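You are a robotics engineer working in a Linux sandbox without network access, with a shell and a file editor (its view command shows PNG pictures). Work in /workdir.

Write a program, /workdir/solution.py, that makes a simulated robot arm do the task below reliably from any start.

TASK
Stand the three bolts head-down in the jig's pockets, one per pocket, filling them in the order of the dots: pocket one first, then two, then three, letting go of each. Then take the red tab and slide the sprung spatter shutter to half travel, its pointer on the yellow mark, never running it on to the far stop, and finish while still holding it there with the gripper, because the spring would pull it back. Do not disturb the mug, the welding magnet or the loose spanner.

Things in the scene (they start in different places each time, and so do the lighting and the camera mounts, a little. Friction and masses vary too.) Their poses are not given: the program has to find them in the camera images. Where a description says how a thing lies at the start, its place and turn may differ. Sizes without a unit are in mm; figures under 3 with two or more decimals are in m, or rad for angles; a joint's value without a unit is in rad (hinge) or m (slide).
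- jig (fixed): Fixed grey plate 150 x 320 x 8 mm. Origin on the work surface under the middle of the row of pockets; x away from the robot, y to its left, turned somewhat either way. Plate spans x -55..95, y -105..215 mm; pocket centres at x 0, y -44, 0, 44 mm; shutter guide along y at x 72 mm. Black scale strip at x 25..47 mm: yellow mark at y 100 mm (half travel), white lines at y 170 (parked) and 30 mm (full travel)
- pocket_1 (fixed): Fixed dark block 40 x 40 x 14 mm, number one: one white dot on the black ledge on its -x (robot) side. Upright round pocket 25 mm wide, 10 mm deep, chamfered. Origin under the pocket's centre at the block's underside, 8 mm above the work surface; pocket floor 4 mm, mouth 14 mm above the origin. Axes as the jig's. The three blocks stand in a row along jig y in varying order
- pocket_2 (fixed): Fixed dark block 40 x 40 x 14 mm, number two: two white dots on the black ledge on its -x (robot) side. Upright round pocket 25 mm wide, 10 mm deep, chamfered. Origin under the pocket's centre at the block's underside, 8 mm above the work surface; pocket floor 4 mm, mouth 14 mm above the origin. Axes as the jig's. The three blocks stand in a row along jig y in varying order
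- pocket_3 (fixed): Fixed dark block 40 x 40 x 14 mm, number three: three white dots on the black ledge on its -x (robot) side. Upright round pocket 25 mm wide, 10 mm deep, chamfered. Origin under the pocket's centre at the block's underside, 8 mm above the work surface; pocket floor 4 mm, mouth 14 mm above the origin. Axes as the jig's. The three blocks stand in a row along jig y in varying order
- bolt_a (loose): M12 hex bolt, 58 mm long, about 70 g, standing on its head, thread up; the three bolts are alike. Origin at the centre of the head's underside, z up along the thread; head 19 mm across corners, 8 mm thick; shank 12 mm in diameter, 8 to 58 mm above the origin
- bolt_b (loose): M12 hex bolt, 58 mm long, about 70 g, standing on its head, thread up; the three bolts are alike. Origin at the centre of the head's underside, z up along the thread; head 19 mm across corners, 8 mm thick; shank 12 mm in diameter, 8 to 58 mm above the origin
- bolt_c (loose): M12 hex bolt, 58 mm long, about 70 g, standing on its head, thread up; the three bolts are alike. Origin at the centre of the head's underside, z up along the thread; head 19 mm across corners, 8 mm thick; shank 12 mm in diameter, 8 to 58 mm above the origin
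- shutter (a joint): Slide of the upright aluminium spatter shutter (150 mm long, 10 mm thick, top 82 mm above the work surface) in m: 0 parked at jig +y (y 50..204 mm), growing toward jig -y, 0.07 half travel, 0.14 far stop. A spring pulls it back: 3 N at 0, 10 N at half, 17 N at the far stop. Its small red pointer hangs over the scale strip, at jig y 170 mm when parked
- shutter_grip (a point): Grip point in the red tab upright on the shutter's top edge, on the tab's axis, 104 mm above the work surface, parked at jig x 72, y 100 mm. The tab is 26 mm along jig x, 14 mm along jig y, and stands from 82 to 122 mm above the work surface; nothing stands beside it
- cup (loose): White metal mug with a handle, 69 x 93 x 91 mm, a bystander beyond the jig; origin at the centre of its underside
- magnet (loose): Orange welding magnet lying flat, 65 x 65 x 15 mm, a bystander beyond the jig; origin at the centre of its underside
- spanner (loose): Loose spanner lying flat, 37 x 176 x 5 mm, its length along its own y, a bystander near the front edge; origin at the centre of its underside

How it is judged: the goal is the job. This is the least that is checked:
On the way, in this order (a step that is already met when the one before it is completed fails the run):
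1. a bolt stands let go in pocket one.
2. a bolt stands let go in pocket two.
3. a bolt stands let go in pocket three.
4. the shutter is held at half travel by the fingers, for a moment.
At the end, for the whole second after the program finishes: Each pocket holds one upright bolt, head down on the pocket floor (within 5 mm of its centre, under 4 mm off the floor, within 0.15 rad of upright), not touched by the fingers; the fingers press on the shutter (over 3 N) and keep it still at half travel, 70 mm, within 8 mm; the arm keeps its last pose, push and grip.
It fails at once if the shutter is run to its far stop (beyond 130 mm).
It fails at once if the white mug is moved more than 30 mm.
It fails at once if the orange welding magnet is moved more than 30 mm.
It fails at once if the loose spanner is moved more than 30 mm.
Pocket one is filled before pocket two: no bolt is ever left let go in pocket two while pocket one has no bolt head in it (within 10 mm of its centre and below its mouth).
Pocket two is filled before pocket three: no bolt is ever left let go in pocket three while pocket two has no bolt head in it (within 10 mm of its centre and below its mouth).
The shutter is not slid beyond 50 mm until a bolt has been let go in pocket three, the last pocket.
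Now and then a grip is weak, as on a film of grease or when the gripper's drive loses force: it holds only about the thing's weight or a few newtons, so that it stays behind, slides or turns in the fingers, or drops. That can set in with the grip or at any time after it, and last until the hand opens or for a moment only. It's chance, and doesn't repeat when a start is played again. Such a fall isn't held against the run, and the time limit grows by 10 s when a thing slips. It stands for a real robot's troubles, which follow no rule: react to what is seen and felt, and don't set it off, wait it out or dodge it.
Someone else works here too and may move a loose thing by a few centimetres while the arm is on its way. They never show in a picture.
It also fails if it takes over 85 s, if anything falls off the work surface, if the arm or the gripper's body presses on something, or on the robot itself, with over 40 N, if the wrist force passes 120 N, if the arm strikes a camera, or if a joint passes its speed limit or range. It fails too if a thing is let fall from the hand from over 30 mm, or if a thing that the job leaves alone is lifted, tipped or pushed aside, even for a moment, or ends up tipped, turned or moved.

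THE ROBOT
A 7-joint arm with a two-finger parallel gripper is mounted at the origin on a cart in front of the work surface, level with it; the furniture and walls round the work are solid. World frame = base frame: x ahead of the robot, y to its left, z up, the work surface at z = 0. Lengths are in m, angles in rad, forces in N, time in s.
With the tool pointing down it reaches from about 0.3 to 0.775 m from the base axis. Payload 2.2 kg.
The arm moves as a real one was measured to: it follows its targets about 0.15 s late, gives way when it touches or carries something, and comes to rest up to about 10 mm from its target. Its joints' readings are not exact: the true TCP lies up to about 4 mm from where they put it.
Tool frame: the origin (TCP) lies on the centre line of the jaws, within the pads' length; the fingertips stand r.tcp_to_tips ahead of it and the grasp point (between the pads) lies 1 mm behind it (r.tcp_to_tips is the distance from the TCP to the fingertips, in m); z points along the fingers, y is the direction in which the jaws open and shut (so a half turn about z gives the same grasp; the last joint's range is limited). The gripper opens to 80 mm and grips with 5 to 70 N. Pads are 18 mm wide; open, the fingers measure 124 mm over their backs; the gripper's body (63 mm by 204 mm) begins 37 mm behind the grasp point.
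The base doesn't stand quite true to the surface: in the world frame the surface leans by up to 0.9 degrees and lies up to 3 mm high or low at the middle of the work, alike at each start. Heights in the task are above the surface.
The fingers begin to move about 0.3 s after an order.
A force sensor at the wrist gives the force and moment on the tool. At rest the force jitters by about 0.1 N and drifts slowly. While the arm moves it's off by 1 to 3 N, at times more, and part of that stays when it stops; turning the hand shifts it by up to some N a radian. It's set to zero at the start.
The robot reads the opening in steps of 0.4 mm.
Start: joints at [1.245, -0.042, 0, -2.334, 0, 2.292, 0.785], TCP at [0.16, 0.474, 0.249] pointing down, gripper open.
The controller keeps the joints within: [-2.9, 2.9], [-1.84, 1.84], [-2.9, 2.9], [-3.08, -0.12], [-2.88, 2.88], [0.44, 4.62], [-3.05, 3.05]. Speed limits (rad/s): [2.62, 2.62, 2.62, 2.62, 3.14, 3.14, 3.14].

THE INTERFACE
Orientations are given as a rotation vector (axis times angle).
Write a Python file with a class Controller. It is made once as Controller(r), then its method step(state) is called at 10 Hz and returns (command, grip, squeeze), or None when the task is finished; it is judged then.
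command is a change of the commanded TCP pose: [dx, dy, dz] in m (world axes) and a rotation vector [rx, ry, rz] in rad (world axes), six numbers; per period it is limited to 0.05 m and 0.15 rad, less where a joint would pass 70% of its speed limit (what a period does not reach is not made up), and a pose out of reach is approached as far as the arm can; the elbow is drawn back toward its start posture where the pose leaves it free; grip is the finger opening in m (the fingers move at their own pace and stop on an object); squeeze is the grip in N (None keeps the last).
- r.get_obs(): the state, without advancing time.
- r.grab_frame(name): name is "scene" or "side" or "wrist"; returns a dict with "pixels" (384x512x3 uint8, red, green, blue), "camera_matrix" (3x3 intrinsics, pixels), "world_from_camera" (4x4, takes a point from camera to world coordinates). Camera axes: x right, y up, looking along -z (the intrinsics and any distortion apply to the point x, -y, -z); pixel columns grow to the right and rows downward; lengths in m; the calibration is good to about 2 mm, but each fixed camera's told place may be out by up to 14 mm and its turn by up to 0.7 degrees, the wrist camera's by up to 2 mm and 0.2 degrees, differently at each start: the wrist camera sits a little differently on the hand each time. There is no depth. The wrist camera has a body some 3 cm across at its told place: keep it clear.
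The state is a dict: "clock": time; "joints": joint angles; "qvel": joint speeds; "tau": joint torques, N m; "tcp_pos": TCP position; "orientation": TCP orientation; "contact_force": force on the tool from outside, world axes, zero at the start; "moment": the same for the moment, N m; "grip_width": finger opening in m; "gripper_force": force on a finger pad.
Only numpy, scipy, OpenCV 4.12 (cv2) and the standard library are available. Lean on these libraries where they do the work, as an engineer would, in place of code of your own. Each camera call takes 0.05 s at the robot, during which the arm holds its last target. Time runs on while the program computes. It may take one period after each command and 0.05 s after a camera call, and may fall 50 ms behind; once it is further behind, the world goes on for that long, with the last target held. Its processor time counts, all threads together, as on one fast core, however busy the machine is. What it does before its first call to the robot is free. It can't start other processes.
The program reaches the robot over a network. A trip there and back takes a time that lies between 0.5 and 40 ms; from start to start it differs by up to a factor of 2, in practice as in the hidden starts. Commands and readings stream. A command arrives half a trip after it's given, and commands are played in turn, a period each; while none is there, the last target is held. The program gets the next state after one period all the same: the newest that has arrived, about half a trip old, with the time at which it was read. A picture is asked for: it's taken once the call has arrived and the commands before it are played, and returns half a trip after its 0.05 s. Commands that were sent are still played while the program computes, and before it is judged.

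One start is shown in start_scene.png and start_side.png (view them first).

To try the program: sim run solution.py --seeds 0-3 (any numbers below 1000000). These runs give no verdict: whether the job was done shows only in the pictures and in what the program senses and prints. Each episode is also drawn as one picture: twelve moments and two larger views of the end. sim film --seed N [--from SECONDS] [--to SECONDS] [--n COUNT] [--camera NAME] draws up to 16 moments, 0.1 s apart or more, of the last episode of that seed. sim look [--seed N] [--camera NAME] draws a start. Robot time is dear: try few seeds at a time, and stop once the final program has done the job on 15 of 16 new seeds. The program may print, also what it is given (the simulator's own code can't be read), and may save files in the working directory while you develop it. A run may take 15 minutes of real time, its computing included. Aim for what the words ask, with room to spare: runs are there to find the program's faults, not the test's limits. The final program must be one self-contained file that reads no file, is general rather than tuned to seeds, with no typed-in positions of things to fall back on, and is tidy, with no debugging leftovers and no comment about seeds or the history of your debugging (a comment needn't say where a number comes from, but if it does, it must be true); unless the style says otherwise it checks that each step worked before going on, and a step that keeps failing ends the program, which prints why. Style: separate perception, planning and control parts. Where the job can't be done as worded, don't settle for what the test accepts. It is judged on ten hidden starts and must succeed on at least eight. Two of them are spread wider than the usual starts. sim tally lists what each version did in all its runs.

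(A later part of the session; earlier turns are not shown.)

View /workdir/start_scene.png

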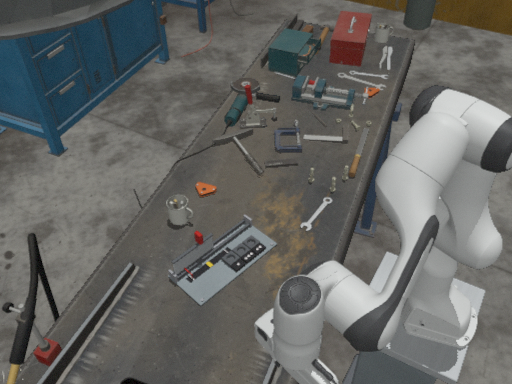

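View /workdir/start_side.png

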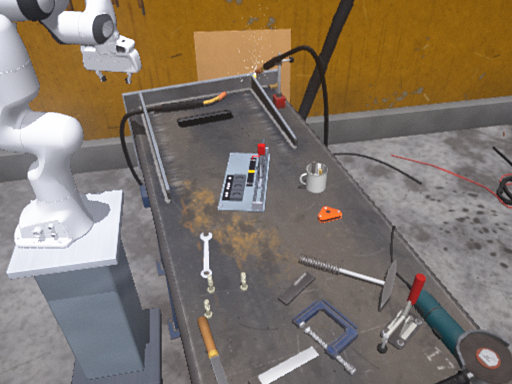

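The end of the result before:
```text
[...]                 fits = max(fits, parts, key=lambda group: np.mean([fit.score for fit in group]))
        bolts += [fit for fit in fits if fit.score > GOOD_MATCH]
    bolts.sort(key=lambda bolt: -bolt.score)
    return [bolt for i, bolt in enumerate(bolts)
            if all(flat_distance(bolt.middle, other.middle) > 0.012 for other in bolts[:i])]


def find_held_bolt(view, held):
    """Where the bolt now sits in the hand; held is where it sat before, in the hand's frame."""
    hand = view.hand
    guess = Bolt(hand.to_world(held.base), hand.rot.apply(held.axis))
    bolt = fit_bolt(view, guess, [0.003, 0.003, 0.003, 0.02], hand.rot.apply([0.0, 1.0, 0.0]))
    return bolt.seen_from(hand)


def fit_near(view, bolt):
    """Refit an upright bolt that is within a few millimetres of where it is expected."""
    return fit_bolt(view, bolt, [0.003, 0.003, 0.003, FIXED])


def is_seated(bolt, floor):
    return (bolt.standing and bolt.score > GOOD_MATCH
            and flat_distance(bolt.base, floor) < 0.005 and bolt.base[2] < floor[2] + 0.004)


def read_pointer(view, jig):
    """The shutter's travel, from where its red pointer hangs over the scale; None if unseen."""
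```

```bash
cd /workdir && sed -n 480,960p solution.py
```

```bash
cd /workdir && sed -n 960,1400p solution.py
```

View /workdir/pics/film_42_107.png

```text
    """The shutter's travel, from where its red pointer hangs over the scale; None if unseen."""
    pixels = np.argwhere(red_mask(view))[:, ::-1]
    x, y, _ = jig.to_local(view.at_height(pixels, jig.pos[2] + POINTER_Z)).T
    y = y[(np.abs(x - SCALE_X - 0.005) < 0.011) & (np.abs(y - YELLOW_MARK_Y) < 0.085)]
    return HALF_TRAVEL + YELLOW_MARK_Y - np.median(y) if len(y) >= 20 else None


# ======================================================================================
# Planning
# ======================================================================================

GRIP_HEIGHT = 0.039        # of the TCP above the underside of a standing bolt's head
CARRY_HEIGHT = 0.020       # of the head above the surface: a bolt that slips has not far to fall
LANE_HEIGHT = 0.029        # of the head above the jig's origin, to pass over the blocks
HOVER_HEIGHT = 0.097       # of the TCP: the fingertips clear the bolts, the body clears the tab
TURNING_HEIGHT = 0.15      # of the TCP, where the hand may tilt and turn freely
SURVEY_HEIGHT = 0.24
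CAMERA = np.array([0.066, -0.010, -0.084])    # in the hand's frame
FINGERTIP = (0.009, 0.008)                    # half its width, and its lead on the TCP
PICK_OPENING, LYING_OPENING, RELEASE_OPENING, TAB_OPENING = 0.040, 0.030, 0.023, 0.045

# The arm's links as modified Denavit-Hartenberg rows: a, d, twist.
LINKS = ((0, 0.333, 0), (0, 0, -np.pi / 2), (0, 0.316, np.pi / 2), (0.0825, 0, np.pi / 2),
         (-0.0825, 0.384, -np.pi / 2), (0, 0, np.pi / 2), (0.088, 0, np.pi / 2))
FLANGE_LENGTH, TCP_LENGTH = 0.107, 0.2112
TOOL_TURN = Rotation.from_rotvec(-np.pi / 4 * UP)
JOINT_LOW = np.array([-2.9, -1.84, -2.9, -3.08, -2.88, 0.44, -3.05])
JOINT_HIGH = np.array([2.9, 1.84, 2.9, -0.8, 2.88, 4.62, 3.05])    # the elbow is kept bent


def joint_frames(joints):
    """The frame of each joint, as 4 x 4 matrices."""
    frame, frames = np.eye(4), []
    for (a, d, twist), angle in zip(LINKS, joints):
        ct, st, c, s = np.cos(twist), np.sin(twist), np.cos(angle), np.sin(angle)
        frame = frame @ [[c, -s, 0, a], [s * ct, c * ct, -st, -d * st],
                         [s * st, c * st, ct, d * ct], [0, 0, 0, 1]]
        frames.append(frame)
    return np.array(frames)


def jacobian(joints, length):
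    """The Jacobian of the point on the tool's axis that lies this far beyond the last joint."""
    frames = joint_frames(joints)
    axes, origins = frames[:, :3, 2], frames[:, :3, 3]
    return np.vstack([np.cross(axes, origins[-1] + length * axes[-1] - origins).T, axes.T])


def follow(joints, poses):
    """The joints after these poses; None if the way is jerky, past a limit or the wrist gets low."""
    for start, end in zip(poses, poses[1:]):
        leg = end.minus(start)
        steps = int(max(np.linalg.norm(leg[:3]) / 0.03, np.linalg.norm(leg[3:]) / 0.12)) + 1
        for share in np.arange(1, steps + 1) / steps:
            last = joint_frames(joints)[-1]
            tcp = Pose(last[:3, 3] + TCP_LENGTH * last[:3, 2],
                       Rotation.from_matrix(last[:3, :3]) * TOOL_TURN)
            slopes = jacobian(joints, TCP_LENGTH)
            elbow = -0.2 * joints[2] * np.eye(7)[2]
            step = elbow + np.linalg.pinv(slopes) @ (start.plus(leg * share).minus(tcp) - slopes @ elbow)
            joints = joints + step
            if (np.abs(step).max() > 0.3 or joint_frames(joints)[5, 2, 3] < 0.1
                    or np.any(joints < JOINT_LOW + 0.06) or np.any(joints > JOINT_HIGH - 0.06)):
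                return None
    return joints


def pointing_down(yaw, tilt=0.0):
    """The hand's orientation; a positive tilt swings the fingers toward the camera's side."""
    return Rotation.from_euler("ZYX", [yaw, -tilt, np.pi])


def hand_yaw(pose):
    """The hand's yaw, unwrapped to the range that the last joint covers."""
    middle = bearing(pose.pos) + np.pi / 4
    yaw = bearing(pose.rot.apply([0.0, 1.0, 0.0])) + np.pi / 2
    return middle + (yaw - middle + np.pi) % (2 * np.pi) - np.pi


def swing(start, end):
    """Waypoints to a pose that turn the hand the way round that the last joint allows."""
    yaws = hand_yaw(start), hand_yaw(end)
    if abs(yaws[1] - yaws[0]) < 2.0:
        return [end]
    return [Pose(start.pos + (end.pos - start.pos) * share,
                 pointing_down(np.interp(share, (0, 1), yaws))) for share in (1 / 3, 2 / 3)] + [end]


def overhead(start, end):
    """Waypoints that rise, turn the hand where it has room, and come down on to a pose."""
    above_start, above_end = start.at_height(TURNING_HEIGHT), end.at_height(TURNING_HEIGHT)
    return [above_start, *swing(above_start, above_end), end]


def holding(held, point, rot):
    """The hand's pose that puts the head of the held bolt at a point."""
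    return Pose(point - rot.apply(held.base), rot)


def viewpoint(target, yaw):
    """A pose in reach from which the wrist camera has the target near the middle of its picture."""
    radius = np.linalg.norm(target[:2])
    pos = target[:2] * np.clip(radius, REACH[0] + 0.06, REACH[1] - 0.06) / radius
    return Pose(np.r_[pos, SURVEY_HEIGHT], pointing_down(yaw))


def floor_height(jig, point):
    """The height of what a bolt at this place would rest on."""
    x, y, _ = jig.to_local(point)
    if abs(y) < 0.064 and abs(x) < 0.020:
        in_pocket = min(np.hypot(x, y - pocket) for pocket in POCKET_YS) < 0.008
        return jig.pos[2] + (POCKET_FLOOR if in_pocket else POCKET_MOUTH)
    if abs(y) < 0.064 and -0.046 < x < 0:
        return jig.pos[2] + DOT_Z
    return jig.pos[2] + (PLATE_TOP if jig.on_plate(point) else 0.0)


def level_spot(jig, point):
    """The nearest place where the whole of a bolt's head is supported."""
    rim = 0.0085 * np.array([heading(jig.yaw + a) for a in np.arange(8) * np.pi / 4])
    for distance in np.arange(0, 0.03, 0.004):
        for a in (2, 6, 4, 0):
            spot = point + distance * unit(rim[a])
            heights = [floor_height(jig, spot + offset) for offset in rim]
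            if np.ptp(heights) < 0.001:
                return np.r_[spot[:2], floor_height(jig, spot)]
    return np.r_[point[:2], floor_height(jig, point)]


def obstacle_points(jig, bolts):
    """Points on the tops of the jig's parts and along the given bolts."""
    def slab(xs, ys, z):
        return [(x, y, z) for x in np.arange(*xs, 0.008) for y in np.arange(*ys, 0.008)]

    parts = (slab((-0.055, 0.096), (-0.105, 0.216), PLATE_TOP)
             + slab((-0.020, 0.021), (-0.064, 0.065), POCKET_MOUTH)
             + slab((0.056, 0.089), (-0.105, 0.216), 0.025)    # guide
             + slab((0.056, 0.089), (-0.105, -0.096), 0.045)   # end stop
             + slab((0.068, 0.077), (0.050, 0.205), 0.082)     # shutter
             + slab((0.060, 0.085), (0.096, 0.105), 0.122))    # tab
    points = [jig.to_world(parts)]
    for bolt in bolts:
        spine = bolt.base + np.linspace(0, BOLT_LENGTH, 8)[:, None] * bolt.axis
        points += [spine + SHANK_RADIUS * heading(a) for a in np.arange(6) * np.pi / 3]
    return np.vstack(points)


def hand_clearance(pose, opening, obstacles):
    """The least distance from the fingers, the gripper's body and the camera to the obstacles."""
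    finger = opening / 2 + 0.011
    boxes = (((0, finger, -0.015), (0.010, 0.011, 0.023)),
             ((0, -finger, -0.015), (0.010, 0.011, 0.023)),
             ((0, 0, -0.088), (0.032, 0.102, 0.050)),
             (CAMERA, (0.020, 0.020, 0.020)))
    local = pose.to_local(obstacles)
    gaps = [np.abs(local - centre) - half for centre, half in boxes]
    return min((np.linalg.norm(np.maximum(gap, 0), axis=1) + np.minimum(gap.max(axis=1), 0)).min()
               for gap in gaps)


def standing_grasp(bolt, jig, others):
    """The grasp of a standing bolt turned least from the jig's axes that leaves room all round."""
    obstacles = obstacle_points(jig, others)

    def grasp(turn):
        return Pose(bolt.base + GRIP_HEIGHT * UP, pointing_down(jig.yaw + turn))

    def merit(turn):
        return min(hand_clearance(grasp(turn), PICK_OPENING, obstacles), 0.014) - 0.002 * abs(turn)

    return grasp(max(np.radians(np.arange(-90, 91, 15)), key=merit))


def lying_grasps(bolt, obstacles, leans, stations):
    """The clear grasps of a lying bolt, at the given distances from the underside of its head.

    Leans are in degrees; with a positive one the hand leans over the thread's end.
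    """
    for lean, station, side in itertools.product(leans, stations, (1, -1)):
        tilt = side * np.radians(lean)
        tip_drop = FINGERTIP[0] * abs(np.sin(tilt)) + FINGERTIP[1] * np.cos(tilt)
        pos = bolt.base + station * bolt.axis + (tip_drop - SHANK_RADIUS) * UP
        grasp = Pose(pos, pointing_down(bearing(-side * bolt.axis), tilt))
        room = hand_clearance(grasp.raised(0.005), LYING_OPENING, obstacles)
        if room > 0.003 and camera_clear(grasp):
            yield grasp


def camera_clear(pose):
    """Whether the wrist camera stays well above the surface."""
    return pose.to_world(CAMERA)[2] > 0.045


def placing_pose(held, target, yaw):
    """The pose with this yaw that puts the held bolt where the target bolt is."""
    tilt = (np.arctan2(target.axis[2], target.axis @ heading(yaw))
            - np.arctan2(-held.axis[2], held.axis[0]))
    return holding(held, target.base, pointing_down(yaw, tilt))


class Regrasper:
    """Plans how to get a lying bolt back on its head.

    Taken with the hand leaning over its thread, the bolt can be stood up a quarter turn later.
    Where there is no room or reach for that grasp, it is first laid somewhere that has.
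    A plan is a grasp, the bolt as it is to be put down, and the hand's yaw then.
    """

    def __init__(self, obstacles, spots, home_yaw):
        self.obstacles, self.home_yaw = obstacles, home_yaw
        self.spots = spots    # pairs of a place and a penalty for using it

    def plan(self, bolt, hand, joints):
        return self.standing_plan(bolt, hand, joints) or self.shifting_plan(bolt, hand, joints)

    def standing_plan(self, bolt, hand, joints):
        placings = [(penalty + 4 * abs(np.sin(turn)), Bolt(spot, UP), bearing(spot) + turn)
                    for spot, penalty in self.spots for turn in np.radians([0, 30, -30, 180, 150, 210])]
        grasps = lying_grasps(bolt, self.obstacles, (25, 35, 42), [0.043])
        return next(self.feasible(bolt, grasps, lambda grasp: placings, hand, joints), None)

    def shifting_plan(self, bolt, hand, joints):
        layings = []
        for (spot, penalty), turn in itertools.product(self.spots, np.radians(np.arange(-90, 270, 45))):
            axis = unit(-heading(bearing(spot) + turn) - 0.05 * UP)
            laid = Bolt(spot + LYING_HEIGHT * UP - 0.028 * axis, axis)
            if flat_distance(laid.middle, bolt.middle) > 0.04 or axis @ bolt.axis < 0.8:
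                layings.append((penalty + abs(np.sin(turn)), laid))

        def placings(grasp):
            side = np.sign(bolt.seen_from(grasp).axis[0])
            return [(penalty, laid, hand_yaw(Pose(laid.base, pointing_down(bearing(side * laid.axis)))))
                    for penalty, laid in layings]

        grasps = lying_grasps(bolt, self.obstacles, (0, -20, -38), (0.028, 0.02))
        tried = set()
        for grasp, laid, yaw in self.feasible(bolt, grasps, placings, hand, joints):
            if laid not in tried:
                tried.add(laid)
                hover = Pose(laid.middle + HOVER_HEIGHT * UP, pointing_down(self.home_yaw))
                there = follow(joints, [hand, hover])
                # It may come to rest a little askew, and must still be within the arm's means.
                askew = [Bolt(laid.base, Rotation.from_rotvec(turn * UP).apply(laid.axis))
                         for turn in (-0.15, 0.15)]
                if there is not None and all(self.standing_plan(b, hover, there) for b in askew):
                    return grasp, laid, yaw
        return None

    def feasible(self, bolt, grasps, placings, hand, joints):
        """The plans that are clear and in reach, those with the least turning and penalty first."""
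        options = []
        for grasp in grasps:
            there = follow(joints, [hand, *overhead(hand, grasp)])
            for penalty, target, yaw in placings(grasp) if there is not None else ():
                turning = np.abs(np.diff([hand_yaw(hand), hand_yaw(grasp), yaw, self.home_yaw])).sum()
                options.append((penalty + turning, grasp, there, target, yaw))
        for _, grasp, there, target, yaw in sorted(options, key=lambda option: option[0])[:100]:
            place = placing_pose(bolt.seen_from(grasp), target, yaw)
            room = hand_clearance(place, PICK_OPENING, self.obstacles)
            if (room > 0.01 and camera_clear(place)
                    and follow(there, [grasp, *overhead(grasp, place)]) is not None):
                yield grasp, target, yaw


def surface_route(start, goal, jig, bolts):
    """The corners of a short way over the surface round the jig and the bolts, and its cost."""
    margin = 0.019
    low, high = PLATE_LOW - margin - 0.001, PLATE_HIGH + margin + 0.001
    nodes = [start, goal] + [jig.to_world([x, y, 0.0]) for x in (low[0], high[0])
                             for y in (low[1], high[1])]
    nodes += [bolt.middle + 0.06 * heading(a) for bolt in bolts for a in np.arange(8) * np.pi / 4]
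    nodes = np.array(nodes) * [1, 1, 0]
    shares = np.linspace(0, 1, 40)[:, None, None, None]
    points = (nodes[:, None] * (1 - shares) + nodes[None] * shares).reshape(-1, 3)
    local = jig.to_local(points)[:, :2]
    depth = np.minimum(local - PLATE_LOW, PLATE_HIGH - local).min(axis=1) + margin
    intrusion = np.maximum(depth, 0) + np.maximum(REACH[0] - np.hypot(*points[:, :2].T), 0)
    for bolt in bolts:
        intrusion += np.maximum(0.052 - flat_distance(points, bolt.middle), 0)
    lengths = flat_distance(nodes[:, None], nodes[None])
    costs = lengths * (1 + 2000 * intrusion.reshape(-1, *lengths.shape).mean(axis=0)) + 0.02
    totals, previous = dijkstra(costs, indices=0, return_predecessors=True)
    route = [1]
    while previous[route[0]] > 0:
        route.insert(0, previous[route[0]])
    return nodes[route], totals[1]


def carry_route(start, number, jig, bolts):
    """Waypoints for a bolt's head from its place to the ledge before a pocket, and their cost.

    The bolt goes low over the surface to the end of the plate, then along above the ledges.
    """
    def lane(y, z=LANE_HEIGHT):
        return jig.to_world([DOT_X, y, z])

    stop = lane(jig.pocket_y(number))
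    if flat_distance(start, stop) < 0.12 and jig.on_plate(start):
        x, y, _ = jig.to_local(start)
        # From behind the pockets the way leads over the bolts that stand in them.
        height = LANE_HEIGHT if x < 0.01 else POCKET_FLOOR + BOLT_LENGTH + 0.01
        return [jig.to_world([x, y, height]), lane(y, height), stop], 0.0
    entry = lane(PLATE_LOW[1] - 0.02, CARRY_HEIGHT)
    corners, cost = surface_route(start, entry, jig, bolts)
    return [start + CARRY_HEIGHT * UP, *(corners + entry[2] * UP), lane(-0.085), stop], cost


# ======================================================================================
# Control
# ======================================================================================

PERIOD = 0.1
ARM_LAG = 0.145
ALL_DIRECTIONS, ALL_BUT_HEIGHT = np.eye(6), np.diag([1.0, 1.0, 0.0, 1.0, 1.0, 1.0])
TRIM_FORCE = 22.0    # the trim never pushes on against a greater force
JOINT_STEP = 0.55 * PERIOD * np.array([2.62, 2.62, 2.62, 2.62, 3.14, 3.14, 3.14])
# An approximate model of how the arm gives way, used only to lead it through its friction.
JOINT_STIFFNESS = np.array([40.0, 30.0, 50.0, 25.0, 35.0, 25.0, 10.0])
TOOL_STIFFNESS = np.array([400.0, 400.0, 400.0, 15.0, 15.0, 15.0])
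JOINT_FRICTION = np.array([0.42, 1.1, 0.42, 0.36, 0.33, 0.78, 0.24])


class Arm:
    """Moves the TCP along smooth paths and trims off the arm's standing error.

    The motion methods are generators that yield one command per period.
    """

    def __init__(self, robot):
        self.robot = robot
        self.state = None
        self.goal = None               # where the TCP should be
        self.sent = None               # where the commands so far have put the robot's target
        self.history = []              # recent goals, with their times
        self.trim = np.zeros(6)
        self.trimmed = ALL_DIRECTIONS  # projects the error on to the directions being trimmed
        self.sliding = np.zeros(7)     # which way each joint's friction is loaded, -1..1
        self.overload = 0.0            # the last step asked for, as a share of what is allowed
        self.mount = None              # the hand's pose in the wrist camera's frame
        self.opening, self.squeeze = PICK_OPENING, 45.0

    def update(self, state):
        first = self.state is None
        self.state = state
        if first:
            self.goal = self.sent = self.pose
            self.history = [(state["clock"], self.pose)]
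            self.look()

    @property
    def pose(self):
        return Pose(np.array(self.state["tcp_pos"]), Rotation.from_rotvec(self.state["orientation"]))

    @property
    def force(self):
        return np.array(self.state["contact_force"])

    @property
    def width(self):
        return self.state["grip_width"]

    def is_gripping(self, thickness):
        """Whether the fingers press firmly on something of this thickness."""
        return abs(self.width - thickness) < 0.003 and self.state["gripper_force"] > self.squeeze / 2

    def look(self, camera="wrist"):
        frame = self.robot.grab_frame(camera)
        self.state = self.robot.get_obs()
        view = View(frame)
        if camera == "wrist":
            lens = Pose(view.origin, Rotation.from_matrix(view.axes))
            if self.mount is None:    # the first picture is taken at rest
                self.mount = Pose(lens.to_local(self.pose.pos), lens.rot.inv() * self.pose.rot)
            view.hand = Pose(lens.to_world(self.mount.pos), lens.rot * self.mount.rot)
        return view

    def tick(self, goal=None):
        """The command for one period; the trim integrates the error left after the arm's lag."""
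        now, here = self.state["clock"], self.pose
        times = [time for time, _ in self.history]
        errors = np.array([pose.minus(here) for _, pose in self.history])
        error = np.array([np.interp(now - ARM_LAG, times, column) for column in errors.T])
        sweep = np.ptp(errors, axis=0)
        pace = np.linalg.norm(sweep[:3]) / 0.04 + np.linalg.norm(sweep[3:]) / 0.15
        correction = 0.22 / (1 + pace ** 2) * self.trimmed @ error
        if np.linalg.norm(self.force) > TRIM_FORCE and correction[:3] @ self.force < 0:
            correction = np.zeros(6)
        self.trim = self.trim + correction

        goal = goal or self.goal
        lead = self.friction_lead(goal.minus(self.goal) + 0.5 * correction)
        start = max(now, times[-1] + 1e-3)
        self.history = self.history[-6:] + [(start, self.goal), (now + PERIOD, goal)]
        self.goal = goal
        command = goal.plus(self.trim + lead).minus(self.sent)
        # The robot drops what exceeds its limits; held back here instead, it is made up later.
        turns = np.linalg.pinv(jacobian(self.state["joints"], TCP_LENGTH)) @ command
        self.overload = max(np.linalg.norm(command[:3]) / 0.049, np.linalg.norm(command[3:]) / 0.149,
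                            np.abs(turns / JOINT_STEP).max())
        command /= max(1, self.overload)
        self.sent = self.sent.plus(command)
        return command, self.opening, self.squeeze

    def friction_lead(self, motion):
        """How far the target must lead the TCP to overcome the joints' friction in this motion."""
        at_tcp = jacobian(self.state["joints"], TCP_LENGTH)
        at_flange = jacobian(self.state["joints"], FLANGE_LENGTH)
        turns = np.linalg.pinv(at_tcp, 0.02) @ motion
        self.sliding = np.clip(self.sliding + turns / 0.002, -1, 1)
        stiffness = np.diag(JOINT_STIFFNESS) + at_flange.T * TOOL_STIFFNESS @ at_flange
        return at_tcp @ np.linalg.solve(stiffness, JOINT_FRICTION * self.sliding)

    def wait(self, seconds):
        for _ in range(round(seconds / PERIOD)):
            yield self.tick()

    def move(self, *poses, speed=0.35, turn_rate=1.25, watch=None):
        """Go through the poses without stopping. Returns False if watch() called a halt."""
        poses = [self.goal, *poses]
        legs = [b.minus(a) for a, b in zip(poses, poses[1:])]
        ends = np.cumsum([max(np.linalg.norm(leg[:3]) / speed,
                              np.linalg.norm(leg[3:]) / turn_rate, 1e-6) for leg in legs])
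        steps = max(int(np.ceil(ends[-1] / PERIOD)), 1)
        easing = np.hanning(min(steps, 5) + 2)[1:-1]
        progress = np.cumsum(np.convolve(np.ones(steps), easing))
        for time in progress / progress[-1] * ends[-1]:
            leg = min(np.searchsorted(ends, time), len(legs) - 1)
            begin = ends[leg - 1] if leg else 0.0
            yield self.tick(poses[leg].plus(legs[leg] * (time - begin) / (ends[leg] - begin)))
            for _ in range(5):
                if self.overload > 1.5:
                    yield self.tick()
            if watch and watch():
                return False
        return True

    def halt(self):
        """Stop short: draw the target back to where the TCP is about to be."""
        coast = jacobian(self.state["joints"], TCP_LENGTH)[:3] @ self.state["qvel"] * 0.12
        yield self.tick(Pose(self.pose.pos + coast, self.goal.rot))
        yield from self.wait(0.2)

    def settle(self, tolerance=0.001, patience=1.5):
        """Wait until the TCP rests at its goal."""
        before = None
        for _ in range(round(patience / PERIOD)):
            yield self.tick()
            error = self.goal.minus(self.pose)
            if (before is not None and np.linalg.norm((error - before)[:3]) < max(tolerance, 0.001)
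                    and np.linalg.norm(error[:2]) < tolerance and abs(error[2]) < 2 * tolerance
                    and np.linalg.norm(error[3:]) < 15 * tolerance):
                return
            before = error

    def lower_until_touch(self, pose, speed=0.025):
        """Lower to the pose, stopping at the first contact and taking the load off again."""
        resting = self.force[2]

        def touching():
            return self.force[2] - resting > 3.5

        self.trimmed = ALL_BUT_HEIGHT
        if (yield from self.move(pose, speed=speed, watch=touching)):
            for _ in range(2):
                if not touching():
                    yield self.tick()
        self.trimmed = ALL_DIRECTIONS
        yield self.tick(self.goal.at_height(max(self.goal.pos[2], self.pose.pos[2] - 0.001)))

    def grip(self, opening):
        """Order an opening and wait until the fingers have stopped."""
        self.opening = opening
        yield from self.wait(0.4)
        for _ in range(12):
            before = self.width
            yield self.tick()
            if abs(self.width - before) < 0.0005:
                return


# ======================================================================================
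```

```text
# ======================================================================================
# Task
# ======================================================================================

class StepFailed(Exception):
    """A step did not do what it should; it may be tried again."""


class GiveUp(Exception):
    """A step kept failing."""


class Task:
    """The job's steps, as generators of commands."""

    def __init__(self, arm):
        self.arm = arm
        self.jig = None
        self.loose = []       # bolts seen outside the pockets
        self.seated = {}      # pocket number -> the bolt seen in it
        self.prospects = []   # places where a loose bolt may be
        self.spots = []       # places on the surface where a bolt has been seen to stand
        self.bright = None    # points on the spanner and other bright things lying about
        self.held = None      # the carried bolt, in the hand's frame

    def say(self, text):
        print(f"{self.arm.state['clock']:5.1f} s  {text}")

    def run(self):
        try:
            yield from self.insist("finding the jig", 3, self.locate_jig)
            for _ in range(5):
                empty = [number for number in (1, 2, 3) if number not in self.seated]
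                if empty:
                    yield from self.insist(f"filling pocket {empty[0]}", 5, self.fill_pocket, empty[0])
            if len(self.seated) < 3:
                raise GiveUp("the bolts do not stay in their pockets")
            yield from self.insist("sliding the shutter", 4, self.slide_shutter)
        except GiveUp as reason:
            self.say(f"giving up: {reason}")

    def insist(self, name, tries, step, *args):
        """Run a step until it works, or give up."""
        for _ in range(tries):
            try:
                yield from step(*args)
                self.say(f"{name}: done")
                return
            except StepFailed as failure:
                self.say(f"{name}: {failure}")
        raise GiveUp(f"{name} failed {tries} times")

    def travel(self, pose):
        """Go to a pose at or above hover height, rising clear of the bolts first."""
        if self.arm.goal.pos[2] < HOVER_HEIGHT - 0.01:
            yield from self.arm.move(self.arm.goal.at_height(HOVER_HEIGHT), speed=0.15)
        yield from self.arm.move(*swing(self.arm.goal, pose))

    # ---- looking ----

    def fixed_views(self):
        return [self.arm.look("scene"), self.arm.look("side")]

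    def locate_jig(self):
        """Spot the red tab with the fixed cameras, then read the dots with the wrist camera."""
        views = self.fixed_views()
        if self.bright is None:
            self.prospects, self.bright = spot_bolts(views)[:3], spot_bright_metal(views[1])
        for tab in spot_tabs(views)[:3]:
            for offset in (0.06, 0.12, 0.02):    # the dots lie nearer than the tab, to its right
                yield from self.travel(viewpoint(tab - offset, 0.0))
                yield from self.arm.wait(0.3)
                self.jig = find_jig(self.arm.look())
                if self.jig:
                    return
        raise StepFailed("no row of dots near any red tab")

    def observe(self):
        """Take a wrist picture, bring the lists of bolts up to date and return the loose ones seen."""
        view = self.arm.look()
        found = []
        for bolt in find_bolts(view, lambda point: floor_height(self.jig, point)):
            number = min((1, 2, 3), key=lambda n: flat_distance(bolt.base, self.jig.pocket_floor(n)))
            floor = self.jig.pocket_floor(number)
            if is_seated(bolt, floor):
                self.seated[number] = Bolt(floor, UP)
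            elif np.hypot(*bolt.base[:2]) < REACH[1] + 0.01 and (
                    number not in self.seated or flat_distance(bolt.base, floor) > 0.018):
                found.append(bolt)

        def superseded(bolt):
            col, row = view.project(bolt.middle)
            in_plain_view = 30 < col < view.pixels.shape[1] - 30 and 30 < row < 250
            return in_plain_view or any(flat_distance(bolt.middle, new.middle) < 0.04 for new in found)

        known = found + [bolt for bolt in self.loose if not superseded(bolt)]
        self.loose = sorted(known, key=lambda bolt: not bolt.standing)[:3 - len(self.seated)]
        return found

    def survey(self, place):
        yield from self.travel(viewpoint(place, self.jig.yaw))
        yield from self.arm.wait(0.2)
        self.observe()

    def take_stock(self):
        """Look over the prospects until every bolt is accounted for."""
        if len(self.prospects) > 1:
            yield from self.survey(np.mean(self.prospects, axis=0))
        for place in self.prospects:
            known = self.loose + list(self.seated.values())
            if len(known) < 3 and all(flat_distance(place, bolt.middle) > 0.02 for bolt in known):
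                yield from self.survey(place)
        self.prospects = []

    def search(self):
        """Look for lost bolts: first where the fixed cameras suggest, then all round the jig."""
        around = [self.jig.to_world([x, y, 0.0]) for x, y in ((0, -0.2), (0, -0.4), (0, 0.05), (0, 0.3))]
        places = [place for place in spot_bolts(self.fixed_views())
                  if all(flat_distance(place, bolt.middle) > 0.04 for bolt in self.seated.values())]
        for place in places[:2] + around:
            yield from self.survey(place)
            if self.loose or len(self.seated) == 3:
                return
        raise GiveUp("a bolt is nowhere to be seen")

    def others(self, bolt):
        return [other for other in self.loose if other is not bolt] + list(self.seated.values())

    def forget(self, bolt):
        self.loose = [other for other in self.loose if other is not bolt]

    def hover_over(self, bolt):
        """Hover over a bolt until it is seen where it was expected, and return it as seen."""
        for _ in range(4):
            grasp = standing_grasp(Bolt(bolt.middle, UP), self.jig, self.others(bolt))
            yield from self.travel(grasp.at_height(floor_height(self.jig, bolt.middle) + HOVER_HEIGHT))
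            yield from self.arm.settle(0.004, 0.6)
            before = bolt
            bolt = min(self.observe(), key=lambda new: flat_distance(new.middle, before.middle),
                       default=None)
            self.forget(before)
            if bolt is None or flat_distance(before.middle, bolt.middle) > 0.08:
                self.prospects = [before.middle]
                raise StepFailed("the bolt is no longer where it was seen")
            if flat_distance(before.middle, bolt.middle) < 0.008:
                return bolt
        raise StepFailed("the bolt does not stay put")

    # ---- bolts ----

    def fill_pocket(self, number):
        yield from self.take_stock()
        if number not in self.seated and not self.loose:
            yield from self.search()
        if number in self.seated:
            return
        # A fallen bolt comes first, while few bolts in the pockets are in the hand's way.
        bolt = min(self.loose, key=lambda bolt: (
            bolt.standing, carry_route(bolt.base, number, self.jig, self.others(bolt))[1]))
        bolt = yield from self.hover_over(bolt)
        for _ in range(2):
            if not bolt.standing:
                bolt = yield from self.regrasp(bolt)
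                bolt = yield from self.hover_over(bolt)
        if not bolt.standing:
            raise StepFailed("the bolt still lies on its side")
        yield from self.pick(bolt)
        try:
            yield from self.carry(number)
            yield from self.insert(number)
        except StepFailed as failure:
            self.say(f"putting the bolt down: {failure}")
            yield from self.put_down(number)
        yield from self.check_pockets(number)

    def pick(self, bolt):
        """From hovering, come down round a standing bolt and grip its thread."""
        arm = self.arm
        grasp = standing_grasp(bolt, self.jig, self.others(bolt))
        if abs(arm.width - PICK_OPENING) > 0.003:
            yield from arm.grip(PICK_OPENING)
        yield from arm.move(grasp.raised(0.035), grasp, speed=0.1)
        yield from arm.settle(0.0015, 0.8)
        view = arm.look()
        seen = fit_near(view, bolt)
        if seen.score < GOOD_MATCH or flat_distance(seen.base, view.hand.pos) > 0.006:
            raise StepFailed("the bolt is not between the fingers")
        yield from self.close_on(seen)
        self.forget(bolt)
        if not self.jig.on_plate(bolt.base):
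            self.spots.append(seen.base)

    def close_on(self, bolt):
        """Close the fingers on a bolt between them, and grip anew if the grip is weak."""
        arm, opening = self.arm, self.arm.opening
        for _ in range(3):
            yield from arm.grip(0.0)
            view = arm.look()
            self.held = find_held_bolt(view, bolt.seen_from(view.hand))
            if arm.is_gripping(THREAD_GRIP) and self.held.score > 0.3:
                return
            self.say(f"poor grip: {arm.state['gripper_force']:.0f} N at {1000 * arm.width:.0f} mm")
            yield from arm.grip(opening)
        raise StepFailed("no firm grip on the thread")

    def still_held(self, view=None):
        """Whether the grip feels firm and, in a picture if given, the bolt has not moved in it."""
        if not self.arm.is_gripping(THREAD_GRIP):
            return False
        if view is None:
            return True
        now = find_held_bolt(view, self.held)
        return now.score > 0.3 and np.linalg.norm(now.middle - self.held.middle) < 0.0045

    def carry(self, number):
        """Bring the held bolt before a pocket, watching the grip all the way."""
        arm, rot = self.arm, pointing_down(self.jig.yaw)
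        route, _ = carry_route(arm.goal.to_world(self.held.base), number, self.jig, self.others(None))
        ticks = itertools.count(1)

        def slipping():
            return not self.still_held(arm.look() if next(ticks) % 3 == 0 else None)

        lifted = yield from arm.move(holding(self.held, route[0], arm.goal.rot), speed=0.08,
                                     watch=lambda: not self.still_held())
        yield from arm.wait(0.1)
        if not lifted or not self.still_held(arm.look()):
            raise StepFailed("it did not come up with the hand")
        poses = [holding(self.held, point, rot) for point in route[1:]]
        if not (yield from arm.move(*poses, speed=0.22, watch=slipping)):
            yield from arm.halt()
            raise StepFailed("the grip gave way")

    def insert(self, number):
        """Aim from the dots and the bolt in one picture, lower it to the floor and let go."""
        arm = self.arm
        yield from arm.settle(0.003, 0.4)
        for _ in range(2):
            view = arm.look()
            if not self.still_held(view):
                raise StepFailed("the grip gave way")
            self.held, self.jig = find_held_bolt(view, self.held), refine_jig(view, self.jig)
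            seat = holding(self.held, self.jig.pocket_floor(number), pointing_down(self.jig.yaw))
            above = seat.raised(LANE_HEIGHT - POCKET_FLOOR)
            yield from arm.move(above, speed=0.09)
            yield from arm.move(seat.raised(POCKET_MOUTH - POCKET_FLOOR + 0.003), speed=0.02)
            yield from arm.settle(0.001, 1.0)
            if not self.still_held(arm.look()):
                raise StepFailed("the grip gave way over the pocket")
            yield from arm.lower_until_touch(seat.raised(-0.004))
            if arm.pose.pos[2] < seat.pos[2] + 0.004:
                yield from arm.grip(RELEASE_OPENING)
                return
            self.say("the head caught on the pocket's rim")
            ledge = Pose(above.pos + self.jig.rot.apply([DOT_X, 0.0, 0.0]), above.rot)
            yield from arm.move(above, ledge, speed=0.05)
            yield from arm.settle(0.002, 0.6)
        raise StepFailed("it does not go into the pocket")

    def put_down(self, number):
        """Stand the bolt on the nearest level place and let go, so that it can be gripped anew."""
        arm, pocket = self.arm, self.jig.pocket_floor(number)
        head = arm.goal.to_world(self.held.base)
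        spot = pocket if flat_distance(head, pocket) < 0.01 else level_spot(self.jig, head)
        rest = holding(self.held, spot, arm.goal.rot)
        if flat_distance(head, spot) > 0.001:
            yield from arm.move(rest.at_height(arm.goal.pos[2]), speed=0.05)
        yield from arm.lower_until_touch(rest.raised(-0.004), speed=0.04)
        yield from arm.grip(RELEASE_OPENING)

    def check_pockets(self, number):
        """Rise from the bolt just let go; see that it is seated and that the others still are."""
        arm, floor = self.arm, self.jig.pocket_floor(number)
        head = arm.goal.to_world(self.held.base)
        yield from arm.move(arm.goal.raised(0.052), speed=0.13)
        arm.opening = PICK_OPENING
        if flat_distance(head, floor) < 0.01:
            view = arm.look()
            gone = [n for n, bolt in self.seated.items() if fit_near(view, bolt).score < 0.15]
            self.prospects = [self.seated.pop(n).middle for n in gone]
            if is_seated(fit_near(view, Bolt(floor, UP)), floor):
                self.seated[number] = Bolt(floor, UP)
        if number not in self.seated:
            self.prospects = [head]
            self.observe()
            raise StepFailed("no bolt stands in the pocket yet")
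        if len(self.loose) > 1 and not self.prospects:    # someone may have moved them meanwhile
            self.prospects = [bolt.middle for bolt in self.loose]

    def free_spots(self, bolt):
        """Places for a fallen bolt, each with a penalty for being near the spanner."""
        spots = list(self.spots)
        if not self.jig.on_plate(bolt.middle):
            spots.append(np.r_[bolt.middle[:2], self.jig.pos[2]])
        spots.append(self.jig.to_world([0.02, PLATE_LOW[1] - 0.11, 0.0]))
        return [(spot, 200 * (0.09 - flat_distance(self.bright, spot).min(initial=0.09)))
                for spot in spots]

    def regrasp(self, bolt):
        """Stand a lying bolt up, or shift it to where it can be; returns it as it should then be."""
        arm = self.arm
        obstacles = obstacle_points(self.jig, self.others(bolt))
        planner = Regrasper(obstacles, self.free_spots(bolt), self.jig.yaw)
        plan = planner.plan(bolt, arm.goal, arm.state["joints"])
        if plan is None:
            raise GiveUp("there is no room to take the fallen bolt")
        grasp, target, yaw = plan
        self.say("standing a fallen bolt up" if target.standing else "shifting a fallen bolt")
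        self.forget(bolt)
        self.prospects = [bolt.middle]
        try:
            yield from self.take_lying(bolt, grasp)
        except StepFailed:
            yield from self.straighten(bolt.middle)
            raise
        place = placing_pose(self.held, target, yaw)
        yield from arm.move(*overhead(arm.goal, place.raised(0.016)), speed=0.22)
        yield from arm.settle(0.003, 0.6)
        yield from arm.lower_until_touch(place.raised(-0.007), speed=0.03)
        yield from arm.grip(LYING_OPENING)
        yield from arm.move(Pose(arm.goal.to_world([0.0, 0.0, -0.025]), place.rot), speed=0.1)
        yield from self.straighten(target.middle)
        self.prospects = []
        return target

    def take_lying(self, bolt, grasp):
        """Feel down to the surface beside a lying bolt, grip it and see that it lifts."""
        arm = self.arm
        arm.opening = LYING_OPENING
        yield from arm.move(*overhead(arm.goal, grasp.raised(0.02)), speed=0.22)
        yield from arm.settle(0.002, 0.8)
        seen = fit_bolt(arm.look(), bolt, [0.002, 0.002, 0.002, 0.03])
        yield from arm.lower_until_touch(grasp.raised(-0.003), speed=0.035)
        yield from self.close_on(seen)
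        yield from arm.move(grasp.raised(0.02), speed=0.08)
        if not self.still_held(arm.look()):
            yield from arm.lower_until_touch(grasp)
            yield from arm.grip(LYING_OPENING)
            raise StepFailed("the fallen bolt did not come up with the hand")

    def straighten(self, place):
        """Rise and point straight down again over a place."""
        upright = Pose(np.r_[place[:2], TURNING_HEIGHT], pointing_down(self.jig.yaw))
        yield from self.arm.move(*overhead(self.arm.goal, upright), speed=0.25, turn_rate=1.4)

    # ---- shutter ----

    def slide_shutter(self):
        """Grip the tab across its flats, so that a pad pushes it, with the camera over the scale."""
        arm = self.arm
        arm.opening = TAB_OPENING
        rot = pointing_down(self.jig.yaw + np.pi)
        over = Pose(self.jig.to_world(TAB + 0.05 * UP), rot)
        start = arm.goal.at_height(over.pos[2])
        yield from arm.move(start, *swing(start, over), turn_rate=1.45)
        yield from arm.settle(0.003, 0.6)
        self.jig = refine_jig(arm.look(), self.jig)
        parked = Pose(self.jig.to_world(TAB), rot)
        yield from arm.move(parked, speed=0.1)
        yield from arm.settle(0.0015, 0.8)
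        along = self.jig.rot.apply([0.0, -1.0, 0.0])
        # Trimming across the guide would only build up force against it.
        arm.trimmed = np.outer(np.r_[along, 0, 0, 0], np.r_[along, 0, 0, 0])
        yield from arm.grip(0.0)
        try:
            yield from self.hold_at_half(parked, along)
        except StepFailed:
            yield from arm.move(parked, speed=0.07)
            yield from arm.settle(0.003, 0.6)
            yield from arm.grip(TAB_OPENING)
            raise
        finally:
            arm.trimmed = ALL_DIRECTIONS

    def hold_at_half(self, parked, along):
        """Push the gripped tab until the pointer rests on the yellow mark."""
        arm, push = self.arm, HALF_TRAVEL

        def loose():
            return not arm.is_gripping(TAB_THICKNESS)

        for _ in range(4):
            goal = Pose(parked.pos + push * along, parked.rot)
            if loose() or not (yield from arm.move(goal, speed=0.06, watch=loose)):
                raise StepFailed("no firm grip on the tab")
            yield from arm.wait(0.9)
            view = arm.look()
            self.jig = refine_jig(view, self.jig)
            travel = read_pointer(view, self.jig)
            if travel is None or abs(travel - HALF_TRAVEL) > 0.015:
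                raise StepFailed("the pointer is not near the yellow mark")
            if abs(travel - HALF_TRAVEL) < 0.002:
                break
            push = (view.hand.pos - parked.pos) @ along + HALF_TRAVEL - travel
        arm.trimmed = np.zeros((6, 6))
        yield from arm.wait(0.6)
        travel = read_pointer(arm.look(), self.jig)
        if loose() or travel is None or abs(travel - HALF_TRAVEL) > 0.004:
            raise StepFailed("the shutter did not stay on the yellow mark")
        self.say(f"shutter held at {1000 * travel:.1f} mm")


class Controller:
    def __init__(self, r):
        self.arm = Arm(r)
        self.commands = Task(self.arm).run()

    def step(self, state):
        self.arm.update(state)
        return next(self.commands, None)
```

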